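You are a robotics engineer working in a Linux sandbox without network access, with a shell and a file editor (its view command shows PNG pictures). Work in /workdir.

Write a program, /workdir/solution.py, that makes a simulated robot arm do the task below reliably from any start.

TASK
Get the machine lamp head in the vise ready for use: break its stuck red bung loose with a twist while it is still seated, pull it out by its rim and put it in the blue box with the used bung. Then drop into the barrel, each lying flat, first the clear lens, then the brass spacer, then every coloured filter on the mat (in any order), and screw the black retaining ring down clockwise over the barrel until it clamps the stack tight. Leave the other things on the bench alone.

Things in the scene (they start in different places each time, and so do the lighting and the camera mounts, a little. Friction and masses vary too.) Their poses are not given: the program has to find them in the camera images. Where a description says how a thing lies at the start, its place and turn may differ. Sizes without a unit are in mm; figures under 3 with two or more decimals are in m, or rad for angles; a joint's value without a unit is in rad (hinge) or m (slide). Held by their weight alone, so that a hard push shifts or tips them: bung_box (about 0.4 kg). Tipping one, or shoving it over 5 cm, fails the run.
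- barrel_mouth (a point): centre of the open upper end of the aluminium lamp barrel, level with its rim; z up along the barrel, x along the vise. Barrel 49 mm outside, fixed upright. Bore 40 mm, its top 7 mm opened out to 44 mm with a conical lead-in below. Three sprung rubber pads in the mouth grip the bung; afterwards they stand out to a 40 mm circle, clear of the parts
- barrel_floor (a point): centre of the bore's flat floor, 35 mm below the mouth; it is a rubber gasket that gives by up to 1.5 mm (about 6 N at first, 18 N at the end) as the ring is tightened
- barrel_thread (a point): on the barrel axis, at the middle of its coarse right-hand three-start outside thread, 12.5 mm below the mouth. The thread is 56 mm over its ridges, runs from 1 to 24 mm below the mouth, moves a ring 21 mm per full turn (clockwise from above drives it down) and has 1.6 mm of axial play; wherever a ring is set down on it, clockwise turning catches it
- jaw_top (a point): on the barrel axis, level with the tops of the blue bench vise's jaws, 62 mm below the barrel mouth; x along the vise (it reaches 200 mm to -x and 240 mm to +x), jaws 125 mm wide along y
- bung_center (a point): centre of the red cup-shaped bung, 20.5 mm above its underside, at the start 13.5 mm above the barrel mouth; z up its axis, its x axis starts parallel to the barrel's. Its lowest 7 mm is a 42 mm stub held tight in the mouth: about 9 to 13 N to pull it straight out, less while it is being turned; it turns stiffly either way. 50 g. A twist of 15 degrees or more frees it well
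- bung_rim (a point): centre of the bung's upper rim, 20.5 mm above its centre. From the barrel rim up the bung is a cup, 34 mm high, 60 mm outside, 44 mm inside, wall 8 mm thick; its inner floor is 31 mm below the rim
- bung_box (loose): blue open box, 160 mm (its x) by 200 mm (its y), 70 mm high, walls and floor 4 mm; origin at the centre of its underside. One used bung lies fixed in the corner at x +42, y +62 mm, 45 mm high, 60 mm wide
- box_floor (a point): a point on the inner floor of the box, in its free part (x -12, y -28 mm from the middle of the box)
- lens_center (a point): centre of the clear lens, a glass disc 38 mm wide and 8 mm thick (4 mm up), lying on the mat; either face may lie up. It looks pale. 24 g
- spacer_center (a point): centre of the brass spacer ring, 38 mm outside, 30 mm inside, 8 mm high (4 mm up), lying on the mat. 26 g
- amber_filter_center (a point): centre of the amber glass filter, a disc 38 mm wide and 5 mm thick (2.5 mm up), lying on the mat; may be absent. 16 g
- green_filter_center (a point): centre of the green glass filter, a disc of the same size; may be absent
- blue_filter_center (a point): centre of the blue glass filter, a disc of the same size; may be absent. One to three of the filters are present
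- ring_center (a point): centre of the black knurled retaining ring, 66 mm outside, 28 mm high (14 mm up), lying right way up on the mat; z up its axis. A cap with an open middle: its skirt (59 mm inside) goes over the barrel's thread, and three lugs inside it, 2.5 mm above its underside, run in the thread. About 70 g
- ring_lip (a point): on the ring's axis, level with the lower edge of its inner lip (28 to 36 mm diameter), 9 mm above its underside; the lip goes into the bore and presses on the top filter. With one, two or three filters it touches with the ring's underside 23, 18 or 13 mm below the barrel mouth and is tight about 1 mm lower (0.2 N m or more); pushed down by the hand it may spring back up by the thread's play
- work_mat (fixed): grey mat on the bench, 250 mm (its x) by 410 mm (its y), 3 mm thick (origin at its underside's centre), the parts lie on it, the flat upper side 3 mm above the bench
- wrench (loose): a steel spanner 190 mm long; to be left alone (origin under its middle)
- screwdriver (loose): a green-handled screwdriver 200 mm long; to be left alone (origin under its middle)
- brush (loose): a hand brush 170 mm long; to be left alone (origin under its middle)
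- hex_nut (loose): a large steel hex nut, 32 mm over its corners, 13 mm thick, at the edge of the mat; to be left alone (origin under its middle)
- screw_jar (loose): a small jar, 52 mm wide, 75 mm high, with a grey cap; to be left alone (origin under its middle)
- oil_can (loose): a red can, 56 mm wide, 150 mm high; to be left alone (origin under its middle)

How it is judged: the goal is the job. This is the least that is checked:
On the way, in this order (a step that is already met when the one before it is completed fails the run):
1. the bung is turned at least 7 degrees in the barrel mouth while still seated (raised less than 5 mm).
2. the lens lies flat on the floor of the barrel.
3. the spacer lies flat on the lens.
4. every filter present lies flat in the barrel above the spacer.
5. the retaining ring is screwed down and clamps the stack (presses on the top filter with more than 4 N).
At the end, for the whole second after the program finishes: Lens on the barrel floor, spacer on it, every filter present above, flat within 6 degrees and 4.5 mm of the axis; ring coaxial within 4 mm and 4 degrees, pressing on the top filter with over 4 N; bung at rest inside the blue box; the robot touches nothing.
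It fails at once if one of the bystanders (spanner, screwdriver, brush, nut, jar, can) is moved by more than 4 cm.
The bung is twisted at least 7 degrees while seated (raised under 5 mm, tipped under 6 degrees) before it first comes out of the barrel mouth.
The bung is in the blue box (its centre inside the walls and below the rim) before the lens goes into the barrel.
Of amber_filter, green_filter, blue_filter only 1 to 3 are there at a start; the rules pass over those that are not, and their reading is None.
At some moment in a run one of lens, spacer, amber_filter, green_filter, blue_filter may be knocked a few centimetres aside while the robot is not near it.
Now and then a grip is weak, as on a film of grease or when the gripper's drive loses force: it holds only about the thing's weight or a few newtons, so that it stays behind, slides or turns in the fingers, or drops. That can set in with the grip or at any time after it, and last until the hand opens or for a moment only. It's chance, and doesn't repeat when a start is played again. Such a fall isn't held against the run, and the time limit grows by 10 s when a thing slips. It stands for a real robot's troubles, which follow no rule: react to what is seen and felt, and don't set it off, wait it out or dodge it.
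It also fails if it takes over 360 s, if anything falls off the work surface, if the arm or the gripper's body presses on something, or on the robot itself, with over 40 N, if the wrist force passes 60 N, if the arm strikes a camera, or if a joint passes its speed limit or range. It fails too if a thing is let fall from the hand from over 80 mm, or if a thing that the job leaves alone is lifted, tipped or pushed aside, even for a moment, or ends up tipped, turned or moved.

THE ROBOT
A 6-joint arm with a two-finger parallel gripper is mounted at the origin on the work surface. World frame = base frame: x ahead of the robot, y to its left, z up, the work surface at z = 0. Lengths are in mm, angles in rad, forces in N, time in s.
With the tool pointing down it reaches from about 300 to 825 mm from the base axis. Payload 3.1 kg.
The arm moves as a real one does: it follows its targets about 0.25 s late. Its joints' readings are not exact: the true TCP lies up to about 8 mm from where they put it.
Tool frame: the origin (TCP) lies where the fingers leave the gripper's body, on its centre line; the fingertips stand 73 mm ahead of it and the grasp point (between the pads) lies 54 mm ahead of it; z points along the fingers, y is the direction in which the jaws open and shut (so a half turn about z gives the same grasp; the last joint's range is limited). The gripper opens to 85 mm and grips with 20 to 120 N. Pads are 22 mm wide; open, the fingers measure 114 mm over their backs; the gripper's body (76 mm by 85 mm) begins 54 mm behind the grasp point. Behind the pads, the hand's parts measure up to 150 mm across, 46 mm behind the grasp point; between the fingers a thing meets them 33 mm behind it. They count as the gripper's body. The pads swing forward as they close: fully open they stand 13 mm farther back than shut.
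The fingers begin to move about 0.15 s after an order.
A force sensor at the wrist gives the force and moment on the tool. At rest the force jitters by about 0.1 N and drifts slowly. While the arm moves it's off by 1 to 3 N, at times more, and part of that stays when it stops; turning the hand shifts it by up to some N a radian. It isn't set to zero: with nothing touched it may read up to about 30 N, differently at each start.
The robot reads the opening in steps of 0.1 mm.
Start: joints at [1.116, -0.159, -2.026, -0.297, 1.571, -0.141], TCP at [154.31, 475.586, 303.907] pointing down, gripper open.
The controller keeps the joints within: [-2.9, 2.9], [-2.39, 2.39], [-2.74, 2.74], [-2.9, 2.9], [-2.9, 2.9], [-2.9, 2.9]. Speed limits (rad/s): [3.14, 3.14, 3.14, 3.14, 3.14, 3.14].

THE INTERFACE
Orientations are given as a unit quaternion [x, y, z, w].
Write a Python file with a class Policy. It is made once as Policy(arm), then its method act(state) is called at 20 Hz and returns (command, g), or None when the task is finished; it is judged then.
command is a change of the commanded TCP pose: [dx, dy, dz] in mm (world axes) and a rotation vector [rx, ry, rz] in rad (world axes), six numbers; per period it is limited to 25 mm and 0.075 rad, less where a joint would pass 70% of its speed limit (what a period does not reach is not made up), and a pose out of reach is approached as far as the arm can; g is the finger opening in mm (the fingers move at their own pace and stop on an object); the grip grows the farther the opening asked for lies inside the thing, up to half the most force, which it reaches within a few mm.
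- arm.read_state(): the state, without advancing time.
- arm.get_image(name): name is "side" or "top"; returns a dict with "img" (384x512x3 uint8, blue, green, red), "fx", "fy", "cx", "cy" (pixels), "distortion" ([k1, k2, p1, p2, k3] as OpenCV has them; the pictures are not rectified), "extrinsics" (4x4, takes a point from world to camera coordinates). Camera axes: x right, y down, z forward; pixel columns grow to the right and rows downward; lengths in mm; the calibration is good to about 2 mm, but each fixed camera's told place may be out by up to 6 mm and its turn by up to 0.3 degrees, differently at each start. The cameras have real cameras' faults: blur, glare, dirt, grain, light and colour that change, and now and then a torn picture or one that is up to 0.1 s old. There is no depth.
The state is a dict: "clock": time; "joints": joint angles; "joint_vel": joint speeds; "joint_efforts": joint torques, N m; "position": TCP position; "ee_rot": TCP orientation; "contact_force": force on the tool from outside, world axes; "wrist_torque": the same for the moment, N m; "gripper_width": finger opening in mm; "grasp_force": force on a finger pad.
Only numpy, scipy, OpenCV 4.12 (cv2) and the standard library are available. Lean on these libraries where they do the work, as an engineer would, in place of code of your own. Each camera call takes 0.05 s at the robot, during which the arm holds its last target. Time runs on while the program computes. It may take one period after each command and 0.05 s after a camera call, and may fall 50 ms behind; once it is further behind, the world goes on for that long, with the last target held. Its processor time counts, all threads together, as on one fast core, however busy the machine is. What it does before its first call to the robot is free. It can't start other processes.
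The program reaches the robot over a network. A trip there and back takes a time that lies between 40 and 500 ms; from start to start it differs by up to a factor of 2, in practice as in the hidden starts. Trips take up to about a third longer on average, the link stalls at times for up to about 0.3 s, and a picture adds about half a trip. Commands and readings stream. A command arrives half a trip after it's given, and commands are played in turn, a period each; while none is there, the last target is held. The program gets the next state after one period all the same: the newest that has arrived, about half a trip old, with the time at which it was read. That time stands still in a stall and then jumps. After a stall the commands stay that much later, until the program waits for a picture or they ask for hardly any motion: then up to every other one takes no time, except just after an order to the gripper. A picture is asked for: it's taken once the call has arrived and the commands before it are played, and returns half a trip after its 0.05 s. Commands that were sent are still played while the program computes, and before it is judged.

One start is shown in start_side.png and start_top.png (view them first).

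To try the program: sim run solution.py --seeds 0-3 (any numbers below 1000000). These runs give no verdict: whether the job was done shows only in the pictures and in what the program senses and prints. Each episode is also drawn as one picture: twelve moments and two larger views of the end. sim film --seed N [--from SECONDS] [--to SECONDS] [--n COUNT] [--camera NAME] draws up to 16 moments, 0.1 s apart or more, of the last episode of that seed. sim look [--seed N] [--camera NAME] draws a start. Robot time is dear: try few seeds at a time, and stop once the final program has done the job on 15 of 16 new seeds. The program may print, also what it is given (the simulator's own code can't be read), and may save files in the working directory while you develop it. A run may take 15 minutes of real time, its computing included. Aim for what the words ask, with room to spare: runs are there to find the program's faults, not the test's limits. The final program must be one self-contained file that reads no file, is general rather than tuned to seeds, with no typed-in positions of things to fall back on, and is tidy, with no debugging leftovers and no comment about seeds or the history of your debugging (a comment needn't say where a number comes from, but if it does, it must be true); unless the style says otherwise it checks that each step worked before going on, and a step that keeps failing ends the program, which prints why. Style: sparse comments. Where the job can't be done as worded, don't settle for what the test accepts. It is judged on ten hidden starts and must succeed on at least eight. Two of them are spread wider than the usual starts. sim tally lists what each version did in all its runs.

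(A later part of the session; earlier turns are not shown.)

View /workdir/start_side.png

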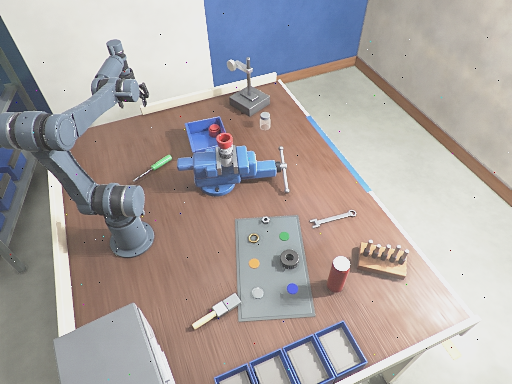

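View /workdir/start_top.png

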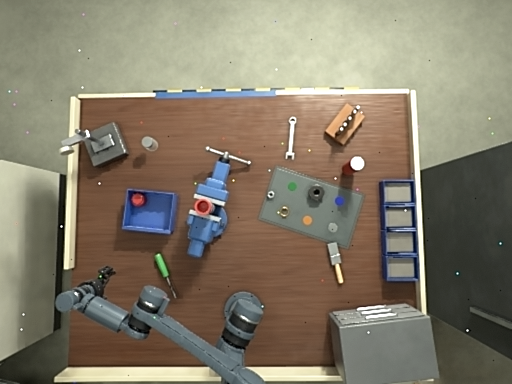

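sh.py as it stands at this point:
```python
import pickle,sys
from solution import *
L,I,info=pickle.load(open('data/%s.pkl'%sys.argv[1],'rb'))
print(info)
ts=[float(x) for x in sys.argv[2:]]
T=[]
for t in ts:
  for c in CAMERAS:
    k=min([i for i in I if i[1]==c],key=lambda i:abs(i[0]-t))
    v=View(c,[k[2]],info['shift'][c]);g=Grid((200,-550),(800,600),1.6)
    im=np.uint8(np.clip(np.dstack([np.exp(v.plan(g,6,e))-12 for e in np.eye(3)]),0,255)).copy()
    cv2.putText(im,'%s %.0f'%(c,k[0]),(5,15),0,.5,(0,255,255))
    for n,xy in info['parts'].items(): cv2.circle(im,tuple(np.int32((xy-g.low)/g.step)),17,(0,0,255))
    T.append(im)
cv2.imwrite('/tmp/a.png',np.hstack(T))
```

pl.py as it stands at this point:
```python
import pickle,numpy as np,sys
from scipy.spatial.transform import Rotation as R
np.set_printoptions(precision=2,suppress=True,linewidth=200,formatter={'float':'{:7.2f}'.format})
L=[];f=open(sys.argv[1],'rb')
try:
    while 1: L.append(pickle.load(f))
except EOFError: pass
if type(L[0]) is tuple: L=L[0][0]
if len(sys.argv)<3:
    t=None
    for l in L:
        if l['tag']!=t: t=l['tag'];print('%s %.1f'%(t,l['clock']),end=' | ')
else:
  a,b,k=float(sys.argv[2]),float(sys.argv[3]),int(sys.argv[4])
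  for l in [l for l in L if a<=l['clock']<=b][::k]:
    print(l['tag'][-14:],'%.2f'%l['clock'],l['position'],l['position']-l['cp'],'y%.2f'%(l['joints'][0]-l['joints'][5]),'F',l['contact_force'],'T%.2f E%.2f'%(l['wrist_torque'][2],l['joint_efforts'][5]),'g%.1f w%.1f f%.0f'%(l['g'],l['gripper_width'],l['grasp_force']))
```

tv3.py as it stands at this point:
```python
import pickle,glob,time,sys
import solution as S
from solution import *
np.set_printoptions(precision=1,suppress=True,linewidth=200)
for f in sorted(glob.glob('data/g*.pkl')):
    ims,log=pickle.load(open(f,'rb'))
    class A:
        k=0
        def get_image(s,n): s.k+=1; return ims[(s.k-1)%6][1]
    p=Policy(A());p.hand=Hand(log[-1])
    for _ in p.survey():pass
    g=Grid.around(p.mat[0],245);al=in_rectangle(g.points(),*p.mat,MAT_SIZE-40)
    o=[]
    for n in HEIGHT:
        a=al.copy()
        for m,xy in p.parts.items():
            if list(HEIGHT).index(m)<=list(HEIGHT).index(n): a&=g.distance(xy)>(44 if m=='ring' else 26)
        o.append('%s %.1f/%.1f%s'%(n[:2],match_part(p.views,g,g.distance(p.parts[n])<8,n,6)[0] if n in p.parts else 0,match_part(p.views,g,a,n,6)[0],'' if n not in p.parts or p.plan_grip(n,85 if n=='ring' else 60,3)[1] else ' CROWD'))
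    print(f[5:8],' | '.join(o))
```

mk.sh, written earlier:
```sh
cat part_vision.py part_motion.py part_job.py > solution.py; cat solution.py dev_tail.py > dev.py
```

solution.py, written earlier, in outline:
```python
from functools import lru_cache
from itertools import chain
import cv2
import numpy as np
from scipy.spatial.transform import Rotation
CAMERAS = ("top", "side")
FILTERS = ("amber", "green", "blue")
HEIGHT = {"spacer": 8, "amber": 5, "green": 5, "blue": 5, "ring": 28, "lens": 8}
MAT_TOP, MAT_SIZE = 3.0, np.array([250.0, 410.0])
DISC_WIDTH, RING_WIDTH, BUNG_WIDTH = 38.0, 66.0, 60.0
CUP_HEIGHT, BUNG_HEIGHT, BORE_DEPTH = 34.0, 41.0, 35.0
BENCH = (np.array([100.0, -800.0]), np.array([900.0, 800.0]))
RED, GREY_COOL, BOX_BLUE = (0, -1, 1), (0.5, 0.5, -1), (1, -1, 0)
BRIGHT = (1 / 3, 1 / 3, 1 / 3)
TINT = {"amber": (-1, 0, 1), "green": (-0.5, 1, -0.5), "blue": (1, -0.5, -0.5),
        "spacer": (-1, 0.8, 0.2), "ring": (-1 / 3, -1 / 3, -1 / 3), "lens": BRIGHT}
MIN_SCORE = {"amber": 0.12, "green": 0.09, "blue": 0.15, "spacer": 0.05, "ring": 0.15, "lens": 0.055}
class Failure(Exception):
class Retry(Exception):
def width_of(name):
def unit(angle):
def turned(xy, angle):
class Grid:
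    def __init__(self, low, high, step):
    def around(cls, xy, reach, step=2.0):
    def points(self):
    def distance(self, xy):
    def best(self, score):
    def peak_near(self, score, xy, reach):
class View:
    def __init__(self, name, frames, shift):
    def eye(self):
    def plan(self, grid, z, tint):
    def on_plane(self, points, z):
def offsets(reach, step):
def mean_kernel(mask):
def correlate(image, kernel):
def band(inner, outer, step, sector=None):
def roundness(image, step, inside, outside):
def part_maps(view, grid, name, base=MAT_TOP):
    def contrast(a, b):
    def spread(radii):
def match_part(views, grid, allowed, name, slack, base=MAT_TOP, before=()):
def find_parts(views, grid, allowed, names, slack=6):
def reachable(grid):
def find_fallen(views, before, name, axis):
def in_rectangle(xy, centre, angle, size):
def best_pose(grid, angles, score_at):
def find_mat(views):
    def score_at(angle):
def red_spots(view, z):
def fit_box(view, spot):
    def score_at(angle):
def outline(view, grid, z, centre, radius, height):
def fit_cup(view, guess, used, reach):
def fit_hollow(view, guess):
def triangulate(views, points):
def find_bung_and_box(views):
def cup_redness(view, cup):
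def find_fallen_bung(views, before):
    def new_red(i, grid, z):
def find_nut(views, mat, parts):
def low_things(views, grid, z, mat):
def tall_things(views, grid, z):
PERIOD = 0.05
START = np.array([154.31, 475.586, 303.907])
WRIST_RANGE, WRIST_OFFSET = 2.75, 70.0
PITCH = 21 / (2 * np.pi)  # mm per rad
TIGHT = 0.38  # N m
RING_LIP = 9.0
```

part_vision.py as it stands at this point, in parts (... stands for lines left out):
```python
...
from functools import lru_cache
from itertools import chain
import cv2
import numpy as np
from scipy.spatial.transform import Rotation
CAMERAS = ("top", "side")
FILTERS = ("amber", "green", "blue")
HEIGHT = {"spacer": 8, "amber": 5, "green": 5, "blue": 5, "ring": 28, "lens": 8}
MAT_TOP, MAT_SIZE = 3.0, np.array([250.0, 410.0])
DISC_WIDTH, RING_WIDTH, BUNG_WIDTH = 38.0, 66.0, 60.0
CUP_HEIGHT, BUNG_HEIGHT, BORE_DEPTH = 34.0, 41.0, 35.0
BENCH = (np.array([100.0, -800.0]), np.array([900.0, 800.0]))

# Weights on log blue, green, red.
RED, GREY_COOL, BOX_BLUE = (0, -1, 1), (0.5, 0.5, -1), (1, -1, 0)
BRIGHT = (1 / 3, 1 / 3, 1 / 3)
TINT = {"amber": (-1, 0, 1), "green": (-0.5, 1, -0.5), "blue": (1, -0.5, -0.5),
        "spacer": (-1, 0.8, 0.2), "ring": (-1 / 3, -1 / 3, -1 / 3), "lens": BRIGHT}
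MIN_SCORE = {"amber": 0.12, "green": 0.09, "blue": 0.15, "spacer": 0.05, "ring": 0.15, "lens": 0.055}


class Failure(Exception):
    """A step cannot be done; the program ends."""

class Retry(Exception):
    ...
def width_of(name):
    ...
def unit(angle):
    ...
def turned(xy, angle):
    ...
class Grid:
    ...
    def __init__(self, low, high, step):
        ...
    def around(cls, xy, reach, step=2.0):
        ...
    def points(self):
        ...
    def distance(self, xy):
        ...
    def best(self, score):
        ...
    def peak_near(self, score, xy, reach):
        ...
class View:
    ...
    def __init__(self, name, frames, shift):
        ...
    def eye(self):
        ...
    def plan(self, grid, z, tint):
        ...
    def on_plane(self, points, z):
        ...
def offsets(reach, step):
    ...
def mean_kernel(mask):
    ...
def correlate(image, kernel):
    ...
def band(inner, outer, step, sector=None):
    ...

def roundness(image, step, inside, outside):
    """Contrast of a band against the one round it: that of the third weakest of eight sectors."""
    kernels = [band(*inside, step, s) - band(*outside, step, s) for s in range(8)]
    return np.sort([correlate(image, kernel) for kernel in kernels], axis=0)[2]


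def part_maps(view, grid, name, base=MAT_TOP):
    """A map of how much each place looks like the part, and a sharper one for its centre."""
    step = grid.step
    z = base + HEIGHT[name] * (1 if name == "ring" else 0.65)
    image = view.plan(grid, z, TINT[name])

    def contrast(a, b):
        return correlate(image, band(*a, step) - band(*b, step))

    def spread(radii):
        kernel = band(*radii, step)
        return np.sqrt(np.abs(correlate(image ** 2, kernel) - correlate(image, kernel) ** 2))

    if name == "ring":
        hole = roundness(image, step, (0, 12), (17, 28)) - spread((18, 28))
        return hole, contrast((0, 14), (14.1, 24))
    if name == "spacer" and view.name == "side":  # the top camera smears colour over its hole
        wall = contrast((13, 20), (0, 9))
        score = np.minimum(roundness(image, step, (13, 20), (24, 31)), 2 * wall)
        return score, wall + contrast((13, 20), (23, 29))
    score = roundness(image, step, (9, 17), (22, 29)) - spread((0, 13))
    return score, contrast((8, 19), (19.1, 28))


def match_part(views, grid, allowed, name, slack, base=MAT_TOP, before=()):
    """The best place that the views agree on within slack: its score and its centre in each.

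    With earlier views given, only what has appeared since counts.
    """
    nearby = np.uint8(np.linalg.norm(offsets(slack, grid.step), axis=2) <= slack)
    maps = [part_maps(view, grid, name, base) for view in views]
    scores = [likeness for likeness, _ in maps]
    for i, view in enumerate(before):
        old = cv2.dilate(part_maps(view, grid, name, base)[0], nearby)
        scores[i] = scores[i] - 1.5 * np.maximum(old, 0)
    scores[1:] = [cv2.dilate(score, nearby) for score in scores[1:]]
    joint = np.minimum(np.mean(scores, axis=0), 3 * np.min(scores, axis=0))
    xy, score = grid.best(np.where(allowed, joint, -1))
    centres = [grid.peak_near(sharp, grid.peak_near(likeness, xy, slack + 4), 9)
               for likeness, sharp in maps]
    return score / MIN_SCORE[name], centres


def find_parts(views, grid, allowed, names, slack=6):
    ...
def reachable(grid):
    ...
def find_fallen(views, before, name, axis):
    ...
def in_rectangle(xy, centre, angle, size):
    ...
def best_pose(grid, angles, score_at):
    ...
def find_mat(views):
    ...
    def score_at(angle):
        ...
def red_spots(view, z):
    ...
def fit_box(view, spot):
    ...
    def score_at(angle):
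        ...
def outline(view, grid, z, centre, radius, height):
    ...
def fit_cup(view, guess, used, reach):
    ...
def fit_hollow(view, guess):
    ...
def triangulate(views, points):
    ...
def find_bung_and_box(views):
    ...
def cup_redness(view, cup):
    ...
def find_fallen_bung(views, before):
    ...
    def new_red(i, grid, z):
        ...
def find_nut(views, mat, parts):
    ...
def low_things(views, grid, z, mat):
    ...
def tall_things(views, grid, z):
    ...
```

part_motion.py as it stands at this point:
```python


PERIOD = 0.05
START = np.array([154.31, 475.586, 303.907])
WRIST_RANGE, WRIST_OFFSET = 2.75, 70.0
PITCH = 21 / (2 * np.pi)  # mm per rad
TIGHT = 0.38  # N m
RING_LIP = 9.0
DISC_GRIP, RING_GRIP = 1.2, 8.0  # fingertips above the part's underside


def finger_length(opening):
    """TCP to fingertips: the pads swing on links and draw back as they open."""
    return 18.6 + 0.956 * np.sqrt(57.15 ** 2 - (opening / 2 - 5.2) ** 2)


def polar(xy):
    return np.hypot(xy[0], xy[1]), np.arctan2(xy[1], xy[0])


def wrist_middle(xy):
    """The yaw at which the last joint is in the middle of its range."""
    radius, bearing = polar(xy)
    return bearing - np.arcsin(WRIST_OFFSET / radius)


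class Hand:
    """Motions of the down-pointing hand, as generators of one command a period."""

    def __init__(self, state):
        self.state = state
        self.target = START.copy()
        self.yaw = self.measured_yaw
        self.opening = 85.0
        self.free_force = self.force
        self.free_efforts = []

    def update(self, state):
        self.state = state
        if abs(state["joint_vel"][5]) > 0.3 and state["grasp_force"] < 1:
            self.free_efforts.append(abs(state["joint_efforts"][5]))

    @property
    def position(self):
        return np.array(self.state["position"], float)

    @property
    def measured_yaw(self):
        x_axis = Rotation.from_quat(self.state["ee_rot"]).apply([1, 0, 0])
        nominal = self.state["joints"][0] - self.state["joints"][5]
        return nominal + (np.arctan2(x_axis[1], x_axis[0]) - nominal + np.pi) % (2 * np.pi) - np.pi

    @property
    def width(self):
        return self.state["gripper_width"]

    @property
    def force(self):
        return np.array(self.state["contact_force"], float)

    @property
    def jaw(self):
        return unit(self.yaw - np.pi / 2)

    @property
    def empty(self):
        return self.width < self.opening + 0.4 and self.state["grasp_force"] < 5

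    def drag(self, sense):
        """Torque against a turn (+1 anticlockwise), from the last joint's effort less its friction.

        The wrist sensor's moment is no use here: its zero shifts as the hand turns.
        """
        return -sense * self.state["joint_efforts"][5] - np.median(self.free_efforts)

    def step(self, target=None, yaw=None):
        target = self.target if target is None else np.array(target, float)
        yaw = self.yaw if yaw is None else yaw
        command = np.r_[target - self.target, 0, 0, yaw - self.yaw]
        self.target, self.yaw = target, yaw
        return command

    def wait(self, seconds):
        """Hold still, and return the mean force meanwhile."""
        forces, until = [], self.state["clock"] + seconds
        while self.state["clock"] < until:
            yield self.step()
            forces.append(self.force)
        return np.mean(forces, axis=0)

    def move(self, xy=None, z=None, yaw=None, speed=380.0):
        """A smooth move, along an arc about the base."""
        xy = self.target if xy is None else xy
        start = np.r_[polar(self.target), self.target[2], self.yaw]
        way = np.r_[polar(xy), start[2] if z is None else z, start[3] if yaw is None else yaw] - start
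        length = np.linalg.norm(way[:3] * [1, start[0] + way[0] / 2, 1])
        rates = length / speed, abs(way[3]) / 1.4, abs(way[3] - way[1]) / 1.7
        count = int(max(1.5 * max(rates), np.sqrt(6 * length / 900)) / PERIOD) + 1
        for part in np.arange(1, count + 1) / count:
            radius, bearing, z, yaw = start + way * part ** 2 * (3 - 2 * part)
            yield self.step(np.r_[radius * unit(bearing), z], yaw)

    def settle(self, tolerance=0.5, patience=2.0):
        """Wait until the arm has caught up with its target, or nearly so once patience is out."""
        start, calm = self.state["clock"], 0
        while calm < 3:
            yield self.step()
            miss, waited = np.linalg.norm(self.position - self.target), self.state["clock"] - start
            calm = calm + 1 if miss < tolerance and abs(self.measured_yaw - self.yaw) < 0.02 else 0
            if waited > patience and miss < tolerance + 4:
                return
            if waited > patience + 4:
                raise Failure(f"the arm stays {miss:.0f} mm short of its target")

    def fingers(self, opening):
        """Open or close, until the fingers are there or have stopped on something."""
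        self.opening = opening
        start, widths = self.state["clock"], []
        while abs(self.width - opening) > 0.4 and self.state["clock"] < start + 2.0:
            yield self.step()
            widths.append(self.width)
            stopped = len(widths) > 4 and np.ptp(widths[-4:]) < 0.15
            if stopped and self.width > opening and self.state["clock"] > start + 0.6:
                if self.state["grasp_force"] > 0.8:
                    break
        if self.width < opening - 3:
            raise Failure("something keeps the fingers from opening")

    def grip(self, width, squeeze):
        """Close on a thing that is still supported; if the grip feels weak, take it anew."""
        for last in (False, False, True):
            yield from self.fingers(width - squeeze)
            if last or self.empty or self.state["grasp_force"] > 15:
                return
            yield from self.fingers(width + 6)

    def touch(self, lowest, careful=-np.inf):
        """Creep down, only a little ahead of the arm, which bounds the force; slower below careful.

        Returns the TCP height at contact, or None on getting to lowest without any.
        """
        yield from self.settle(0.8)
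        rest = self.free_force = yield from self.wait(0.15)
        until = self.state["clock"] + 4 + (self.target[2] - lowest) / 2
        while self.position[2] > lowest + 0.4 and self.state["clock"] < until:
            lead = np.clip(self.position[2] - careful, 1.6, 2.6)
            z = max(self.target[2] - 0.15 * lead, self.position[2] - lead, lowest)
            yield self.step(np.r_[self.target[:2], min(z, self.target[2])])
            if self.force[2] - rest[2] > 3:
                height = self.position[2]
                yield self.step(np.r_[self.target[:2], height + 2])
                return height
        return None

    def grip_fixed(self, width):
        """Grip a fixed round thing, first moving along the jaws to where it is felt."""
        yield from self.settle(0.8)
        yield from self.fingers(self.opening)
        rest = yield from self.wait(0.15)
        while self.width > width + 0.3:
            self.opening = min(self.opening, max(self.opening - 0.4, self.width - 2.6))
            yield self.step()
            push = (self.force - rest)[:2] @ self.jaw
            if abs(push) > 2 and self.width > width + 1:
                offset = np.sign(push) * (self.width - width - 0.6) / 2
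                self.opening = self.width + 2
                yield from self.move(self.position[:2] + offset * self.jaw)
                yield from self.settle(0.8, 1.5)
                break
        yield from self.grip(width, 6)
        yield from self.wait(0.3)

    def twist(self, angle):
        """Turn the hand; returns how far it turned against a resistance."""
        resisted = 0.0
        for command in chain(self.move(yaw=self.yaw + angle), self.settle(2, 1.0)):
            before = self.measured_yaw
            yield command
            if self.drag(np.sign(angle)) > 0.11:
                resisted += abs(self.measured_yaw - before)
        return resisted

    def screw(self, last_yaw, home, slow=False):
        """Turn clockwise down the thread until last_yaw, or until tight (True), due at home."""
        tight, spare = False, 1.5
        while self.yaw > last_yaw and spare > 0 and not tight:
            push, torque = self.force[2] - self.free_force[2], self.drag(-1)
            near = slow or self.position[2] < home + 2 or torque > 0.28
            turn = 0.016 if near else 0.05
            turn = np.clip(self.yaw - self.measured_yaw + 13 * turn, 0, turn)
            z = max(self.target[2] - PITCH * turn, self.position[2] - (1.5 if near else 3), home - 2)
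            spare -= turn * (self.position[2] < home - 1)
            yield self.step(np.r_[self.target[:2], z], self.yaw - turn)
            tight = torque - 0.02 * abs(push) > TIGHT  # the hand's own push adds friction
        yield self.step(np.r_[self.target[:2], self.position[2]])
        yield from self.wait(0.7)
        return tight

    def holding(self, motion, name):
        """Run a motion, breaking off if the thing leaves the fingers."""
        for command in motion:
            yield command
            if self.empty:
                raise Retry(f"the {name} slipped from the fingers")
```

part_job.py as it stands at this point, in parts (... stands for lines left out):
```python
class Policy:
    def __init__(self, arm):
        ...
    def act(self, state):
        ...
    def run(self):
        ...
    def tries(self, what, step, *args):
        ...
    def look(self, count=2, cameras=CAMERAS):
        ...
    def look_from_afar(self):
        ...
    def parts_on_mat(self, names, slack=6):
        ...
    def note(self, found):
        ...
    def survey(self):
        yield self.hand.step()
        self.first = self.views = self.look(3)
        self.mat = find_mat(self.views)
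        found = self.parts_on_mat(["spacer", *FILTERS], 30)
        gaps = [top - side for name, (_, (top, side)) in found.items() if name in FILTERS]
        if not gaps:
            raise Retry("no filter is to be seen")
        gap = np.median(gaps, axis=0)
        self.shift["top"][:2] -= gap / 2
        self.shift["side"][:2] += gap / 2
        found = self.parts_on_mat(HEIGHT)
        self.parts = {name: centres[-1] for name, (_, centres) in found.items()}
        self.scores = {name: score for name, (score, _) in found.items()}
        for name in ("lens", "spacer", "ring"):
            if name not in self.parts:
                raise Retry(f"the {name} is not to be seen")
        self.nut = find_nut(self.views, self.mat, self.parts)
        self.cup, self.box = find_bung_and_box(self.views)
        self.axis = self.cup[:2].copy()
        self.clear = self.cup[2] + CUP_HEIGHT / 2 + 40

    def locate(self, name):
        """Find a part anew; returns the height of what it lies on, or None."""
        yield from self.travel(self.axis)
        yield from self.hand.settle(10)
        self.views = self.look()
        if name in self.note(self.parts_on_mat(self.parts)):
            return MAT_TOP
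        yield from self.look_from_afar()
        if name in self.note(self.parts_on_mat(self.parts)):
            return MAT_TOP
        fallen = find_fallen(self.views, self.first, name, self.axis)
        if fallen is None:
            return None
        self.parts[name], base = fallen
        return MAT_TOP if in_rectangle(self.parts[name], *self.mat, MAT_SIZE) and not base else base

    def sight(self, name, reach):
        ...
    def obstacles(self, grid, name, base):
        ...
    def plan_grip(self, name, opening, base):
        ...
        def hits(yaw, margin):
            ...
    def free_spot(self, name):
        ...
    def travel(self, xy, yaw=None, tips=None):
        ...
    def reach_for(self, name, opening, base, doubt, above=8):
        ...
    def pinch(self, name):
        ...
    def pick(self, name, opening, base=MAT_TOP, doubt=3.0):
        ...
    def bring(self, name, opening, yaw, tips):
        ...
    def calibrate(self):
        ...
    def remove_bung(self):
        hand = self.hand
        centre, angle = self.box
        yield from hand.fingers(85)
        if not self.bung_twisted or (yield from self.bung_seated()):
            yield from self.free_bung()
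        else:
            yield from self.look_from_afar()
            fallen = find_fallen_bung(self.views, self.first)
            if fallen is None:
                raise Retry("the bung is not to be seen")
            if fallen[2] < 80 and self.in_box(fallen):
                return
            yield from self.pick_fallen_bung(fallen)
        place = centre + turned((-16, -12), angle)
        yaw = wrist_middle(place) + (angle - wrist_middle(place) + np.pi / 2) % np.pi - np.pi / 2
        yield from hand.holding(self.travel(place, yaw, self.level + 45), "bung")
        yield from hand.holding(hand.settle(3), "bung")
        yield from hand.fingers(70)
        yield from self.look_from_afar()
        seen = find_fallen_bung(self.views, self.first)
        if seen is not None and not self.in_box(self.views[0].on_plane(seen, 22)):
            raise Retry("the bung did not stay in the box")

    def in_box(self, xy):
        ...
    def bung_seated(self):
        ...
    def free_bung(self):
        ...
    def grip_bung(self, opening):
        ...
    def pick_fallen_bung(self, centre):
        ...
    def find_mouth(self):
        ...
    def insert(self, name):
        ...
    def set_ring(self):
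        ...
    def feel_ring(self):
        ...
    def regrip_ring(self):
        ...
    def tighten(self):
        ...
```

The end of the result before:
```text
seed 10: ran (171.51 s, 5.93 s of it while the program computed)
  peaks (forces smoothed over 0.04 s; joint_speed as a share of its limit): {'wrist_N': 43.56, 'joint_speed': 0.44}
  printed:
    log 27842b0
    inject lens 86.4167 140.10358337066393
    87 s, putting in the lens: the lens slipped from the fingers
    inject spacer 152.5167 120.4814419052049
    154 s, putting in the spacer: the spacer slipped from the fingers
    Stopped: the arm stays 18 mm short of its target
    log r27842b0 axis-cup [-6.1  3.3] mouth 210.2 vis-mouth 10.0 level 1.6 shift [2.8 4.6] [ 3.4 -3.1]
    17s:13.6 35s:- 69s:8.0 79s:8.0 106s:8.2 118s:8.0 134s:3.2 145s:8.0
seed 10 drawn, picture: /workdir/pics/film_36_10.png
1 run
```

```bash
cd /workdir; python3 sh.py r27842b0 95 160;  python3 pl.py data/r27842b0.pkl | tail -c 700; echo; python3 pl.py data/r27842b0.pkl 163 168 5
```

View /tmp/a.png

```text
{'shift': {'top': array([2.8051787 , 4.58567164, 0.        ]), 'side': array([ 3.35408016, -3.11228595,  0.        ])}, 'cup': array([529.79619001, 217.04888787, 237.22551861]), 'axis': array([523.64999038, 220.35739585]), 'mouth': np.float64(210.17698618824681), 'level': np.float64(1.6417271160978544), 'box': (array([398.29805026, 427.22141291]), np.float64(0.10471975511965978)), 'mat': (array([ 511.07962943, -231.26330716]), np.float64(2.9670597283903604)), 'parts': {'spacer': array([396.06209135, 427.23240802]), 'blue': array([ 543.68223032, -361.93931807]), 'ring': array([ 436.65491179, -347.49370199])}}
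ouch.wait 142.1 | insert.bring.pick.reach_for.touch.touch 142.3 | insert.bring.pick.reach_for.move 144.7 | insert.bring.pick.pinch.settle 144.8 | insert.bring.pick.pinch.grip.fingers 145.8 | insert.bring.pick.fingers 146.5 | insert.bring.pick.move 147.0 | insert.bring.pick.pinch.settle 148.7 | insert.bring.pick.pinch.grip.fingers 149.3 | insert.bring.holding.holding 150.0 | insert.bring.locate.travel.move 153.7 | insert.bring.locate.settle 154.2 | insert.bring.locate.look_from_afar.travel.move 154.8 | insert.bring.locate.look_from_afar.settle 158.0 | insert.bring.pick.travel.move 158.4 | insert.bring.pick.reach_for.move 163.3 | insert.bring.pick.reach_for.touch.touch.settle 164.0 |  170.1 | 
ck.travel.move 163.03 [ 398.09  427.90  271.15] [   2.03    0.67   86.32] y-0.34 F [   2.91    8.98    4.42] T-0.23 E0.90 g60.0 w60.0 f0
reach_for.move 163.28 [ 398.53  428.10  218.88] [   2.47    0.87   50.46] y-0.35 F [   2.98    8.58    5.74] T-0.24 E0.90 g60.0 w60.0 f0
reach_for.move 163.53 [ 398.08  427.65  183.32] [   2.02    0.42   42.72] y-0.35 F [   1.93    7.38    4.35] T-0.22 E0.91 g60.0 w60.0 f0
reach_for.move 163.78 [ 397.30  427.49  161.34] [   1.24    0.26   59.49] y-0.35 F [   1.91    7.77    5.24] T-0.22 E0.83 g60.0 w60.0 f0
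h.touch.settle 164.03 [ 397.28  427.50  127.60] [   1.22    0.26   40.14] y-0.35 F [   2.55    8.52    4.11] T-0.22 E0.82 g60.0 w60.0 f0
h.touch.settle 164.28 [ 400.64  429.54  105.26] [   4.57    2.31   17.80] y-0.35 F [   3.99    8.29   12.96] T-0.20 E0.84 g60.0 w60.0 f2
h.touch.settle 164.53 [ 402.60  432.57  102.93] [   6.54    5.34   15.46] y-0.34 F [  -5.10    0.41   44.12] T-0.09 E0.85 g60.0 w60.0 f19
h.touch.settle 164.78 [ 402.99  432.95  102.80] [   6.93    5.72   15.33] y-0.34 F [  -5.76    0.18   46.76] T-0.09 E0.83 g60.0 w60.0 f20
h.touch.settle 165.03 [ 403.06  433.02  102.79] [   6.99    5.79   15.33] y-0.34 F [  -5.67    0.03   47.08] T-0.09 E0.85 g60.0 w60.0 f20
h.touch.settle 165.29 [ 403.07  433.03  102.78] [   7.01    5.79   15.32] y-0.34 F [  -5.68    0.13   46.99] T-0.09 E0.82 g60.0 w60.0 f20
h.touch.settle 165.52 [ 403.07  433.03  102.79] [   7.01    5.80   15.32] y-0.34 F [  -5.80   -0.05   47.14] T-0.09 E0.82 g60.0 w60.0 f20
h.touch.settle 165.78 [ 403.07  433.03  102.78] [   7.01    5.80   15.32] y-0.34 F [  -5.75    0.04   46.96] T-0.10 E0.85 g60.0 w60.0 f20
h.touch.settle 166.03 [ 403.07  433.03  102.78] [   7.01    5.80   15.32] y-0.34 F [  -5.80    0.04   46.98] T-0.09 E0.82 g60.0 w60.0 f20
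h.touch.settle 166.28 [ 403.07  433.03  102.78] [   7.01    5.80   15.32] y-0.34 F [  -5.86   -0.03   46.98] T-0.09 E0.81 g60.0 w60.0 f20
h.touch.settle 166.54 [ 403.07  433.04  102.78] [   7.01    5.81   15.32] y-0.34 F [  -5.86   -0.13   46.91] T-0.08 E0.81 g60.0 w60.0 f20
h.touch.settle 166.78 [ 403.07  433.04  102.78] [   7.01    5.80   15.31] y-0.34 F [  -5.76   -0.17   47.01] T-0.11 E0.82 g60.0 w60.0 f20
h.touch.settle 167.03 [ 403.07  433.04  102.79] [   7.01    5.81   15.32] y-0.34 F [  -5.87   -0.26   47.01] T-0.11 E0.83 g60.0 w60.0 f20
h.touch.settle 167.28 [ 403.07  433.04  102.78] [   7.01    5.80   15.31] y-0.34 F [  -5.84   -0.04   47.02] T-0.09 E0.83 g60.0 w60.0 f20
h.touch.settle 167.53 [ 403.08  433.03  102.78] [   7.02    5.80   15.32] y-0.34 F [  -5.98   -0.05   47.00] T-0.09 E0.83 g60.0 w60.0 f20
h.touch.settle 167.78 [ 403.07  433.04  102.79] [   7.01    5.81   15.32] y-0.34 F [  -6.09   -0.22   47.07] T-0.10 E0.85 g60.0 w60.0 f20
```

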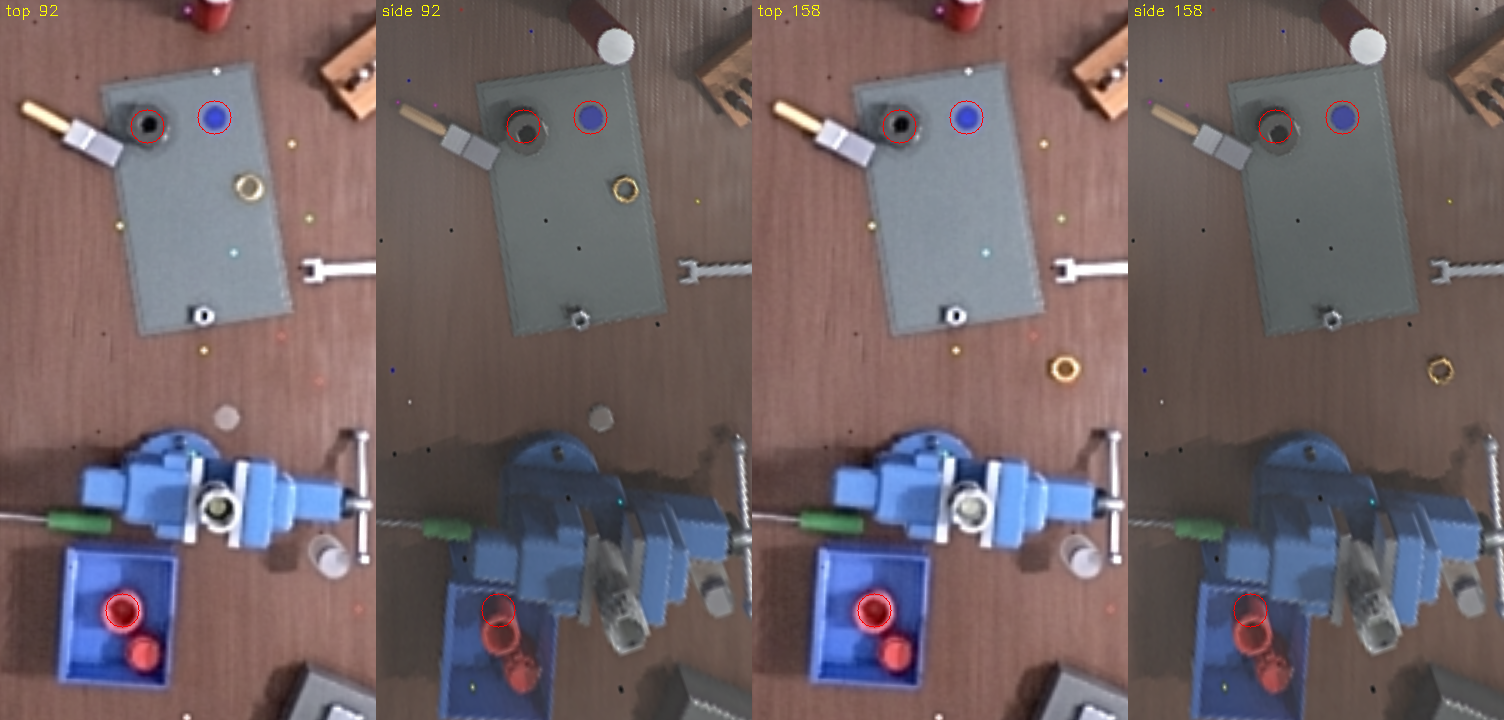

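```bash
cd /workdir; cat > tf.py <<'E'
import pickle,solution
from solution import *
np.set_printoptions(precision=2,suppress=True)
L,I,info=pickle.load(open('data/r27842b0.pkl','rb'))
print(sorted({round(i[0]) for i in I}))
V=lambda a,b:[View(c,[i[2] for i in I if i[1]==c and a<=i[0]<=b],info['shift'][c]) for c in CAMERAS]
now,ref=V(157,160),V(55,64)
g=Grid.around(np.array([700.,40]),60,3.)
for tint in((-1,.8,.2),(-1,.5,.5),(-1,1,0),(-1,0,1),(-.7,1,-.3),(-.5,1,0)):
    TINT['spacer']=tint
    o=[]
    for v in now: o.append(part_maps(v,g,'spacer',0)[0].max())
    G=Grid(*BENCH,3.); al=reachable(G)&(G.distance(info['axis'])>45)
    m=[match_part(now[:k],G,a,'spacer',7,0,ref[:k])[0] for k in(2,1) for a in(al,al&(G.distance(np.array([700.,40]))>50))]
    print(tint,np.array(o),np.array(m))
for v in now:
    print(np.exp(np.dstack([v.plan(Grid.around(np.array([701.,41]),28,4.),7,e) for e in np.eye(3)])[7]).astype(int).T-12)
E
python3 tf.py
```

```text
[0, 11, 25, 60, 70, 75, 88, 92, 136, 140, 155, 158]
(-1, 0.8, 0.2) [0.01 0.17] [0.37 0.06 0.14 0.14]
(-1, 0.5, 0.5) [0.   0.17] [0.05 0.05 0.32 0.32]
(-1, 1, 0) [0.02 0.17] [0.59 0.05 0.29 0.19]
(-1, 0, 1) [0.   0.17] [0.07 0.07 0.27 0.27]
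(-0.7, 1, -0.3) [0.04 0.11] [1.47 0.06 0.79 0.21]
(-0.5, 1, 0) [0.09 0.22] [3.13 0.11 1.89 0.42]
[[ 44  62 152 181  80  35  59  62  50  22  74 188 188 120  94]
 [ 65  91 183 212 123  73  92  94  85  62 123 220 213 146 113]
 [103 130 207 229 163 113 132 134 126 103 167 239 233 185 150]]
[[ 72  69  89  87  69  72  76  77  71  51  31 109  81  78  82]
 [ 81  84 118 114  82  78  81  82  76  60  52 142  97  87  88]
 [ 97 100 138 136 101  95  98  97  90  76  76 168 118 105 106]]
```

```bash
cd /workdir; python3 - <<'E'
s=open('part_vision.py').read()
s=s.replace('''    if name == "spacer" and view.name == "side":  # the top camera smears colour over its hole
''','''    if name == "spacer":
''').replace('"spacer": (-1, 0.8, 0.2)','"spacer": (-0.6, 1, 0)')
open('part_vision.py','w').write(s)
E
sh mk.sh; python3 tv3.py | cut -c1-50; sed -i 's/^for tint in.*/for tint in((-.6,1,0),(-.5,1,0),(-.8,1,0)):/' tf.py; python3 tf.py | sed -n 2,4p
```

```text
g00 sp 3.0/0.3 | am 0.0/0.2 | gr 0.0/0.1 | bl 4.0/
g01 sp 1.7/0.5 | am 0.0/0.2 | gr 3.3/0.0 | bl 0.0/
g02 sp 3.8/0.3 | am 4.5/0.2 | gr 3.7/0.1 | bl 4.4/
g03 sp 3.1/0.5 | am 4.3/0.2 | gr 0.0/0.1 | bl 0.0/
g04 sp 2.7/0.2 | am 0.0/0.3 | gr 3.4/0.1 | bl 4.2/
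g05 sp 2.3/0.3 | am 0.0/0.2 | gr 0.0/0.1 | bl 4.0/
g06 sp 2.5/0.3 | am 3.6/0.3 | gr 0.0/0.1 | bl 3.7/
g07 sp 2.3/0.5 | am 4.1/0.2 | gr 3.5/0.1 | bl 4.3/
g08 sp 2.3/0.2 | am 4.4/0.3 | gr 0.0/0.2 | bl 4.2/
g09 sp 2.0/0.2 | am 0.0/0.3 | gr 0.0/0.0 | bl 3.5/
g10 sp 3.7/0.2 | am 0.0/0.2 | gr 0.0/0.0 | bl 3.8/
g11 sp 2.1/0.3 | am 2.4/0.2 | gr 0.0/0.1 | bl 0.0/
g12 sp 3.0/0.6 | am 4.5/0.2 | gr 0.0/0.1 | bl 4.2/
g13 sp 3.7/0.4 | am 4.4/0.2 | gr 3.3/0.1 | bl 3.7/
g14 sp 2.7/0.1 | am 4.6/0.2 | gr 3.4/0.1 | bl 4.2/
g15 sp 3.4/0.6 | am 4.4/0.2 | gr 3.1/0.2 | bl 3.3/
(-0.6, 1, 0) [0.23 0.21] [4.32 0.12 4.5  0.62]
(-0.5, 1, 0) [0.28 0.22] [4.94 0.1  5.51 0.51]
(-0.8, 1, 0) [0.01 0.17] [0.33 0.33 0.47 0.47]
```

```bash
cd /workdir; cat > tv5.py <<'E'
import pickle,glob
from solution import *
for f in sorted(glob.glob('data/g*.pkl')):
    ims,log=pickle.load(open(f,'rb'))
    class A:
        k=0
        def get_image(s,n): s.k+=1; return ims[(s.k-1)%6][1]
    TINT['spacer']=(-.6,1,0)
    p=Policy(A());p.hand=Hand(log[-1])
    for _ in p.survey():pass
    g=Grid.around(p.parts['spacer'],60);o=[]
    for t in((-.5,1,0),(-.6,1,0),(-.75,1,0),(-1,.8,.2)):
        TINT['spacer']=t; o.append('%.2f %.2f'%tuple(part_maps(v,g,'spacer')[0][g.distance(p.parts['spacer'])<6].max() for v in p.views))
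    print(' | '.join(o))
E
python3 tv5.py
```

```text
0.11 0.18 | 0.11 0.19 | 0.10 0.20 | -0.05 0.25
0.04 0.10 | 0.05 0.12 | 0.05 0.15 | -0.02 0.24
0.19 0.20 | 0.16 0.22 | 0.06 0.23 | -0.20 0.31
0.13 0.17 | 0.12 0.18 | 0.09 0.19 | -0.08 0.27
0.11 0.15 | 0.10 0.17 | 0.09 0.19 | -0.06 0.28
0.05 0.17 | 0.05 0.18 | 0.06 0.20 | -0.07 0.26
0.13 0.11 | 0.12 0.13 | 0.11 0.16 | -0.03 0.21
0.11 0.12 | 0.11 0.13 | 0.06 0.14 | -0.12 0.20
0.10 0.12 | 0.10 0.13 | 0.09 0.17 | -0.05 0.24
0.05 0.14 | 0.05 0.15 | 0.04 0.18 | -0.08 0.26
0.17 0.24 | 0.15 0.24 | 0.13 0.23 | -0.14 0.27
0.04 0.17 | 0.04 0.18 | 0.04 0.19 | -0.07 0.26
0.15 0.18 | 0.11 0.19 | -0.03 0.19 | -0.18 0.29
0.19 0.19 | 0.17 0.20 | 0.13 0.22 | -0.11 0.30
0.11 0.17 | 0.10 0.18 | 0.09 0.20 | -0.07 0.27
0.14 0.21 | 0.12 0.22 | 0.11 0.23 | -0.05 0.28
```

```bash
cd /workdir; python3 - <<'E'
s=open('part_vision.py').read()
s=s.replace('"spacer": (-0.6, 1, 0)','"spacer": (-1, 0.8, 0.2)').replace("BRIGHT = (1 / 3, 1 / 3, 1 / 3)","BRIGHT, BRIGHT_YELLOW = (1 / 3, 1 / 3, 1 / 3), (-0.5, 1, 0)")
a=s.index('def part_maps');b=s.index('def match_part')
s=s[:a]+'''def contrast(image, step, inside, outside):
    return correlate(image, band(*inside, step) - band(*outside, step))


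def spread(image, step, radii):
    kernel = band(*radii, step)
    return np.sqrt(np.abs(correlate(image ** 2, kernel) - correlate(image, kernel) ** 2))


def spot_maps(image, step, inside, outside, even, edge):
    """Likeness to a spot, with one band of even colour, and a sharper map for its centre."""
    likeness = roundness(image, step, inside, outside) - spread(image, step, even)
    return likeness, contrast(image, step, (edge - 11, edge), (edge + 0.1, edge + 9))


def hoop_maps(image, step):
    wall = contrast(image, step, (13, 20), (0, 9))
    likeness = np.minimum(roundness(image, step, (13, 20), (24, 31)), 2 * wall)
    return likeness, wall + contrast(image, step, (13, 20), (23, 29))


def part_maps(view, grid, name, base):
    z = base + HEIGHT[name] * (1 if name == "ring" else 0.65)
    image = view.plan(grid, z, TINT[name])
    if name == "ring":
        return spot_maps(image, grid.step, (0, 12), (17, 28), (18, 28), 14)
    if name == "spacer" and view.name == "side":
        return hoop_maps(image, grid.step)
    maps = spot_maps(image, grid.step, (9, 17), (22, 29), (0, 13), 19)
    if name == "spacer":  # from the top its colour smears into a spot; on wood its shine tells
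        return np.maximum(maps, hoop_maps(view.plan(grid, z, BRIGHT_YELLOW), grid.step))
    return maps


'''+s[b:]
open('part_vision.py','w').write(s)

s=open('part_motion.py').read()
a=s.index('    def touch(');b=s.index('    def grip_fixed')
s=s[:a]+'''    def touch(self, lowest, careful=-np.inf):
        """Creep down, only a little ahead of the arm, which bounds the force; slower below careful.

        Returns the TCP height at contact, or None on getting to lowest without any.
        """
        for command in self.settle(0.8):
            yield command
            if self.force[2] - self.free_force[2] > 15:
                return (yield from self.back_off())
        self.free_force = yield from self.wait(0.15)
        until = self.state["clock"] + 4 + (self.target[2] - lowest) / 2
        while self.position[2] > lowest + 0.4 and self.state["clock"] < until:
            lead = np.clip(self.position[2] - careful, 1.6, 2.6)
            z = max(self.target[2] - 0.15 * lead, self.position[2] - lead, lowest)
            yield self.step(np.r_[self.target[:2], min(z, self.target[2])])
            if self.force[2] - self.free_force[2] > 3:
                return (yield from self.back_off())
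        return None

    def back_off(self):
        height = self.position[2]
        while self.target[2] < height + 2:
            yield self.step(np.r_[self.target[:2], min(height + 2, self.target[2] + 20)])
        return height

'''+s[b:]
open('part_motion.py','w').write(s)

s=open('part_job.py').read()
s=s.replace('''            raise Retry("the bung did not stay in the box")
''','''            raise Retry("the bung did not stay in the box")
        self.before = self.views
''').replace('''self.in_box(fallen):
                return
''','''self.in_box(fallen):
                self.before = self.views
                return
''').replace("self.first","self.before")
open('part_job.py','w').write(s)
E
sh mk.sh; python3 tv3.py | cut -c1-100; (cat dev.py; echo "PLAN={'bung':130,'spacer':130,'filter':70}"; cat inject.py) > dev3.py; sim run dev3.py --seeds 10;  (cat dev.py; echo "PLAN={'bung':60,'lens':50,'ring':250}"; cat inject.py) > dev3.py; sim run dev3.py --seeds 11
```

```text
g00 sp 3.7/0.1 | am 0.0/0.2 | gr 0.0/0.1 | bl 4.0/0.2 | ri 4.8/-0.0 | le 2.8/0.5
g01 sp 3.0/0.1 | am 0.0/0.2 | gr 3.3/0.0 | bl 0.0/0.0 | ri 4.9/-0.1 | le 3.6/1.6
g02 sp 4.9/0.3 | am 4.5/0.2 | gr 3.7/0.1 | bl 4.4/0.1 | ri 6.4/-0.2 | le 4.4/2.1
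g03 sp 4.0/0.5 | am 4.3/0.2 | gr 0.0/0.1 | bl 0.0/0.1 | ri 7.4/0.2 | le 4.0/0.5
g04 sp 3.8/0.2 | am 0.0/0.3 | gr 3.4/0.1 | bl 4.2/0.1 | ri 6.2/0.0 | le 3.8/0.8
g05 sp 3.2/0.2 | am 0.0/0.2 | gr 0.0/0.1 | bl 4.0/0.1 | ri 5.7/-0.2 | le 3.6/1.2
g06 sp 3.5/0.3 | am 3.6/0.3 | gr 0.0/0.1 | bl 3.7/0.1 | ri 5.7/0.6 | le 3.1/0.6
g07 sp 3.1/0.2 | am 4.1/0.2 | gr 3.5/0.1 | bl 4.3/0.2 | ri 8.1/-0.0 | le 3.7/1.1
g08 sp 3.4/0.1 | am 4.4/0.3 | gr 0.0/0.2 | bl 4.2/0.1 | ri 5.9/-0.1 | le 3.8/1.0
g09 sp 3.1/0.1 | am 0.0/0.3 | gr 0.0/0.0 | bl 3.5/0.1 | ri 4.6/-0.0 | le 2.9/0.6
g10 sp 4.3/0.2 | am 0.0/0.2 | gr 0.0/0.0 | bl 3.8/0.0 | ri 5.3/-0.1 | le 3.7/0.9
g11 sp 2.9/0.1 | am 2.4/0.2 | gr 0.0/0.1 | bl 0.0/0.1 | ri 2.8/-0.2 | le 2.5/0.2
g12 sp 4.3/0.2 | am 4.5/0.2 | gr 0.0/0.1 | bl 4.2/0.2 | ri 6.0/-0.1 | le 3.9/1.4
g13 sp 4.9/0.2 | am 4.4/0.2 | gr 3.3/0.1 | bl 3.7/0.4 | ri 4.0/-0.1 | le 4.1/0.8
g14 sp 3.8/0.2 | am 4.6/0.2 | gr 3.4/0.1 | bl 4.2/0.1 | ri 4.8/-0.1 | le 3.6/1.0
g15 sp 4.2/0.2 | am 4.4/0.2 | gr 3.1/0.2 | bl 3.3/0.1 | ri 5.8/-0.1 | le 3.8/1.8
seed 10: ran (266.32 s, 6.12 s of it while the program computed)
  peaks (forces smoothed over 0.04 s; joint_speed as a share of its limit): {'wrist_N': 23.28, 'joint_speed': 0.44}
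  printed:
    log 2825731
    inject bung 54.3167 137.45794588326456
    55 s, taking the bung to the box: the bung slipped from the fingers
    inject spacer 115.2417 120.46699682318891
    116 s, putting in the spacer: the spacer slipped from the fingers
    inject filter 164.975 63.99465523891832
    170 s, putting in the blue: the blue is not in the barrel
    Done: the stack is in the barrel and the ring is tight.
    log r2825731 axis-cup [-6.3  3.2] mouth 210.2 vis-mouth 10.0 level 1.6 shift [3.2 4.6] [ 3.7 -3.1]
    17s:13.6 35s:- 72s:8.0 81s:8.0 97s:3.1 108s:8.1 131s:8.1 146s:- 157s:8.0 170s:- 186s:8.0 197s:8.0 211s:3.1 222s:- 237s:5.1 263s:3.1
seed 10 drawn, picture: /workdir/pics/film_37_10.png
1 run
seed 11: ran (342.95 s, 4.53 s of it while the program computed)
  peaks (forces smoothed over 0.04 s; joint_speed as a share of its limit): {'wrist_N': 51.04, 'joint_speed': 0.46}
  printed:
    log 2858112
    inject bung 57.7417 62.561663435716255
    59 s, taking the bung to the box: the bung slipped from the fingers
    102 s, taking the bung to the box: the bung slipped from the fingers
    119 s, taking the bung to the box: the bung slipped from the fingers
    137 s, taking the bung to the box: the bung slipped from the fingers
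    inject lens 195.6 46.88565847728766
    inject ring 278.1417 244.7830455738848
    279 s, setting the ring on the barrel: the ring slipped from the fingers
    Done: the stack is in the barrel and the ring is tight.
    log r2858112 axis-cup [-3.6  4.2] mouth 210.2 vis-mouth 12.0 level 1.7 shift [9.5 4.3] [-1.1  3.4]
    18s:13.6 37s:- 101s:- 117s:48.4 136s:34.5 156s:30.2 177s:6.0 188s:8.0 204s:3.2 215s:8.0 232s:- 243s:8.1 260s:3.1 271s:- 298s:- 312s:6.8 340s:3.2
seed 11 drawn, picture: /workdir/pics/film_38_11.png
1 run
```

```bash
cd /workdir; python3 pl.py data/r2858112.pkl | tr '|' '\n' | awk '$2>58 && $2<160' | sed 's/remove_bung.//' | tr '\n' '|' | cut -c1-3000; echo; cat > tb.py <<'E'
import pickle,glob
from solution import *
np.set_printoptions(precision=1,suppress=True,linewidth=200)
for f in sorted(glob.glob('data/r*.pkl')):
    L,I,info=pickle.load(open(f,'rb'))
    if not info.get('mouth'): continue
    V=[View(c,[i[2] for i in I if i[1]==c and i[0]<1],info['shift'][c]) for c in CAMERAS]
    true=np.r_[info['axis'],info['mouth']+17+3-info['level']]
    cup,_=find_bung_and_box(V); o=[cup-true]
    def hollow(view,guess,tint,a=(13,21)):
        z=guess[2]+17;g=Grid.around(guess,60,1.)
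        sc=correlate(view.plan(g,z,tint),band(22,29,1.)-band(*a,1.))
        return np.r_[g.peak_near(sc,guess,12),guess[2]]
    for t in((0,.5,.5),(0,0,1)):
        c=cup
        for k in range(2): c=triangulate(V,[hollow(V[0],c,t),hollow(V[1],c,t)])
        o.append(c-true)
    o.append(hollow(V[0],true,(0,.5,.5))[:2]-true[:2]);o.append(hollow(V[1],true,(0,0,1))[:2]-true[:2]); o.append(fit_cup(V[1],true,np.r_[900,900,25.],14)[0][:2]-true[:2])
    print(f[5:],*o)
E
python3 tb.py; python3 - <<'E'
import pickle,cv2,numpy as np
L,I,info=pickle.load(open('/workdir/data/r2858112.pkl','rb'))
ts=sorted({round(i[0]) for i in I});print(ts)
T=[]
for t in [t for t in ts if 58<t<165]:
    r=[]
    for c,(y,x) in(('top',(165,120)),('side',(100,175))):
        k=[i for i in I if i[1]==c and round(i[0])==t]
        if k: r.append(cv2.resize(k[0][2]['img'][y:y+90,x:x+110],None,fx=3.2,fy=3.2,interpolation=2))
    if len(r)==2: T.append(np.vstack(r))
cv2.imwrite('/tmp/a.png',np.hstack(T))
E
```

View /tmp/a.png

```text
 fingers 58.8 | bung_seated.travel.move 59.4 | bung_seated.settle 61.1 | look_from_afar.travel.move 61.6 | look_from_afar.settle 64.8 | pick_fallen_bung.travel.move 65.6 | pick_fallen_bung.touch.touch 70.7 | pick_fallen_bung.touch.touch.wait 72.7 | pick_fallen_bung.touch.touch 72.9 | pick_fallen_bung.fingers 100.5 | holding.holding.travel.move 101.3 | fingers 101.9 | bung_seated.travel.move 102.7 | bung_seated.settle 105.0 | look_from_afar.travel.move 105.5 | look_from_afar.settle 108.7 | pick_fallen_bung.travel.move 109.4 | pick_fallen_bung.touch.touch 114.4 | pick_fallen_bung.touch.touch.wait 116.4 | pick_fallen_bung.touch.touch 116.6 | pick_fallen_bung.touch.touch.back_off 117.3 | pick_fallen_bung.fingers 117.4 | holding.holding.travel.move 118.2 | fingers 118.6 | bung_seated.travel.move 119.4 | bung_seated.settle 122.1 | look_from_afar.travel.move 122.6 | look_from_afar.settle 125.8 | pick_fallen_bung.travel.move 126.5 | pick_fallen_bung.touch.touch 131.8 | pick_fallen_bung.touch.touch.wait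 132.8 | pick_fallen_bung.touch.touch 132.9 | pick_fallen_bung.touch.touch.back_off 135.8 | pick_fallen_bung.fingers 135.9 | holding.holding.travel.move 136.7 | fingers 137.4 | bung_seated.travel.move 138.2 | bung_seated.settle 140.8 | look_from_afar.travel.move 141.3 | look_from_afar.settle 144.5 | pick_fallen_bung.travel.move 145.4 | pick_fallen_bung.touch.touch 150.8 | pick_fallen_bung.touch.touch.wait 151.8 | pick_fallen_bung.touch.touch 151.9 | pick_fallen_bung.touch.touch.back_off 155.9 | pick_fallen_bung.fingers 156.0 | holding.holding.travel.move 156.8 |

r2243666.pkl [3.5 0.1 4.6] [3.9 1.1 0.5] [ 4.1  1.2 -0.2] [5.2 0.9] [2.5 1.4] [3.1 6.9]
r2247259.pkl [3.6 0.1 4.5] [4.  1.1 0.4] [ 4.2  1.2 -0.2] [5.4 0.9] [2.7 1.4] [3.9 7. ]
r2248931.pkl [3.8 0.1 4.4] [4.2 1.1 0.3] [ 4.3  1.2 -0.4] [5.5 0.9] [2.7 1.2] [3.9 6.9]
r2258801.pkl [3.  2.4 0.8] [ 3.7  3.4 -4.1] [ 3.8  3.5 -4.8] [3.1 2.5] [ 2.5 -2.4] [2.9 3.1]
r2258802.pkl [ 2.4 -4.4  9.9] [ 2.8 -3.6  3.6] [ 2.8 -3.5  3.2] [ 4.5 -3.5] [2.5 0.3] [3.9 6.9]
r27126ad.pkl [ 5.2 -1.8  8.3] [ 6.3 -0.2 -0.4] [ 6.5 -0.  -0.9] [ 8.1 -0.8] [ 4.  -0.7] [6. 8.]
r2743500.pkl [ 0.7 -2.7  8.4] [ 3.1 -0.9  1.5] [ 3.1 -0.4  0.8] [ 3.4 -0.4] [3.3 0.6] [4. 8.]
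r2743534.pkl [5.8 1.3 1. ] [ 6.7  1.9 -3.1] [ 6.8  2.2 -3.6] [6.6 1.3] [ 5.2 -1.9] [5.1 3. ]
r274354d.pkl [1.7 1.7 4.2] [ 2.8  2.2 -0.3] [ 2.8  2.4 -0.7] [2.4 2.3] [2.8 1.6] [3. 6.]
r27435d2.pkl [ 3.4 -2.8  6.1] [ 4.1 -1.8 -0.6] [ 4.1 -1.7 -1. ] [ 5.3 -2.2] [ 2.4 -2.6] [4.1 3.9]
r27842b0.pkl [ 6.1 -3.3 10.1] [ 7.3 -1.9  3.8] [ 7.4 -1.6  3.3] [ 8.8 -1.3] [7.1 2.7] [7.5 8.5]
r2825731.pkl [ 6.3 -3.2 10. ] [ 7.5 -1.8  3.8] [ 7.6 -1.5  3.3] [ 8.9 -1.2] [7.3 2.7] [7.6 8.4]
r2858112.pkl [ 3.6 -4.2 12.1] [ 5.4 -2.7  5.2] [ 5.2 -2.6  4.8] [ 7.4 -1.8] [5.3 3.6] [ 4.7 10.3]
[0, 11, 27, 62, 66, 106, 109, 123, 126, 141, 145, 166, 178, 183, 205, 211, 233, 239, 261, 266, 283, 287]
```

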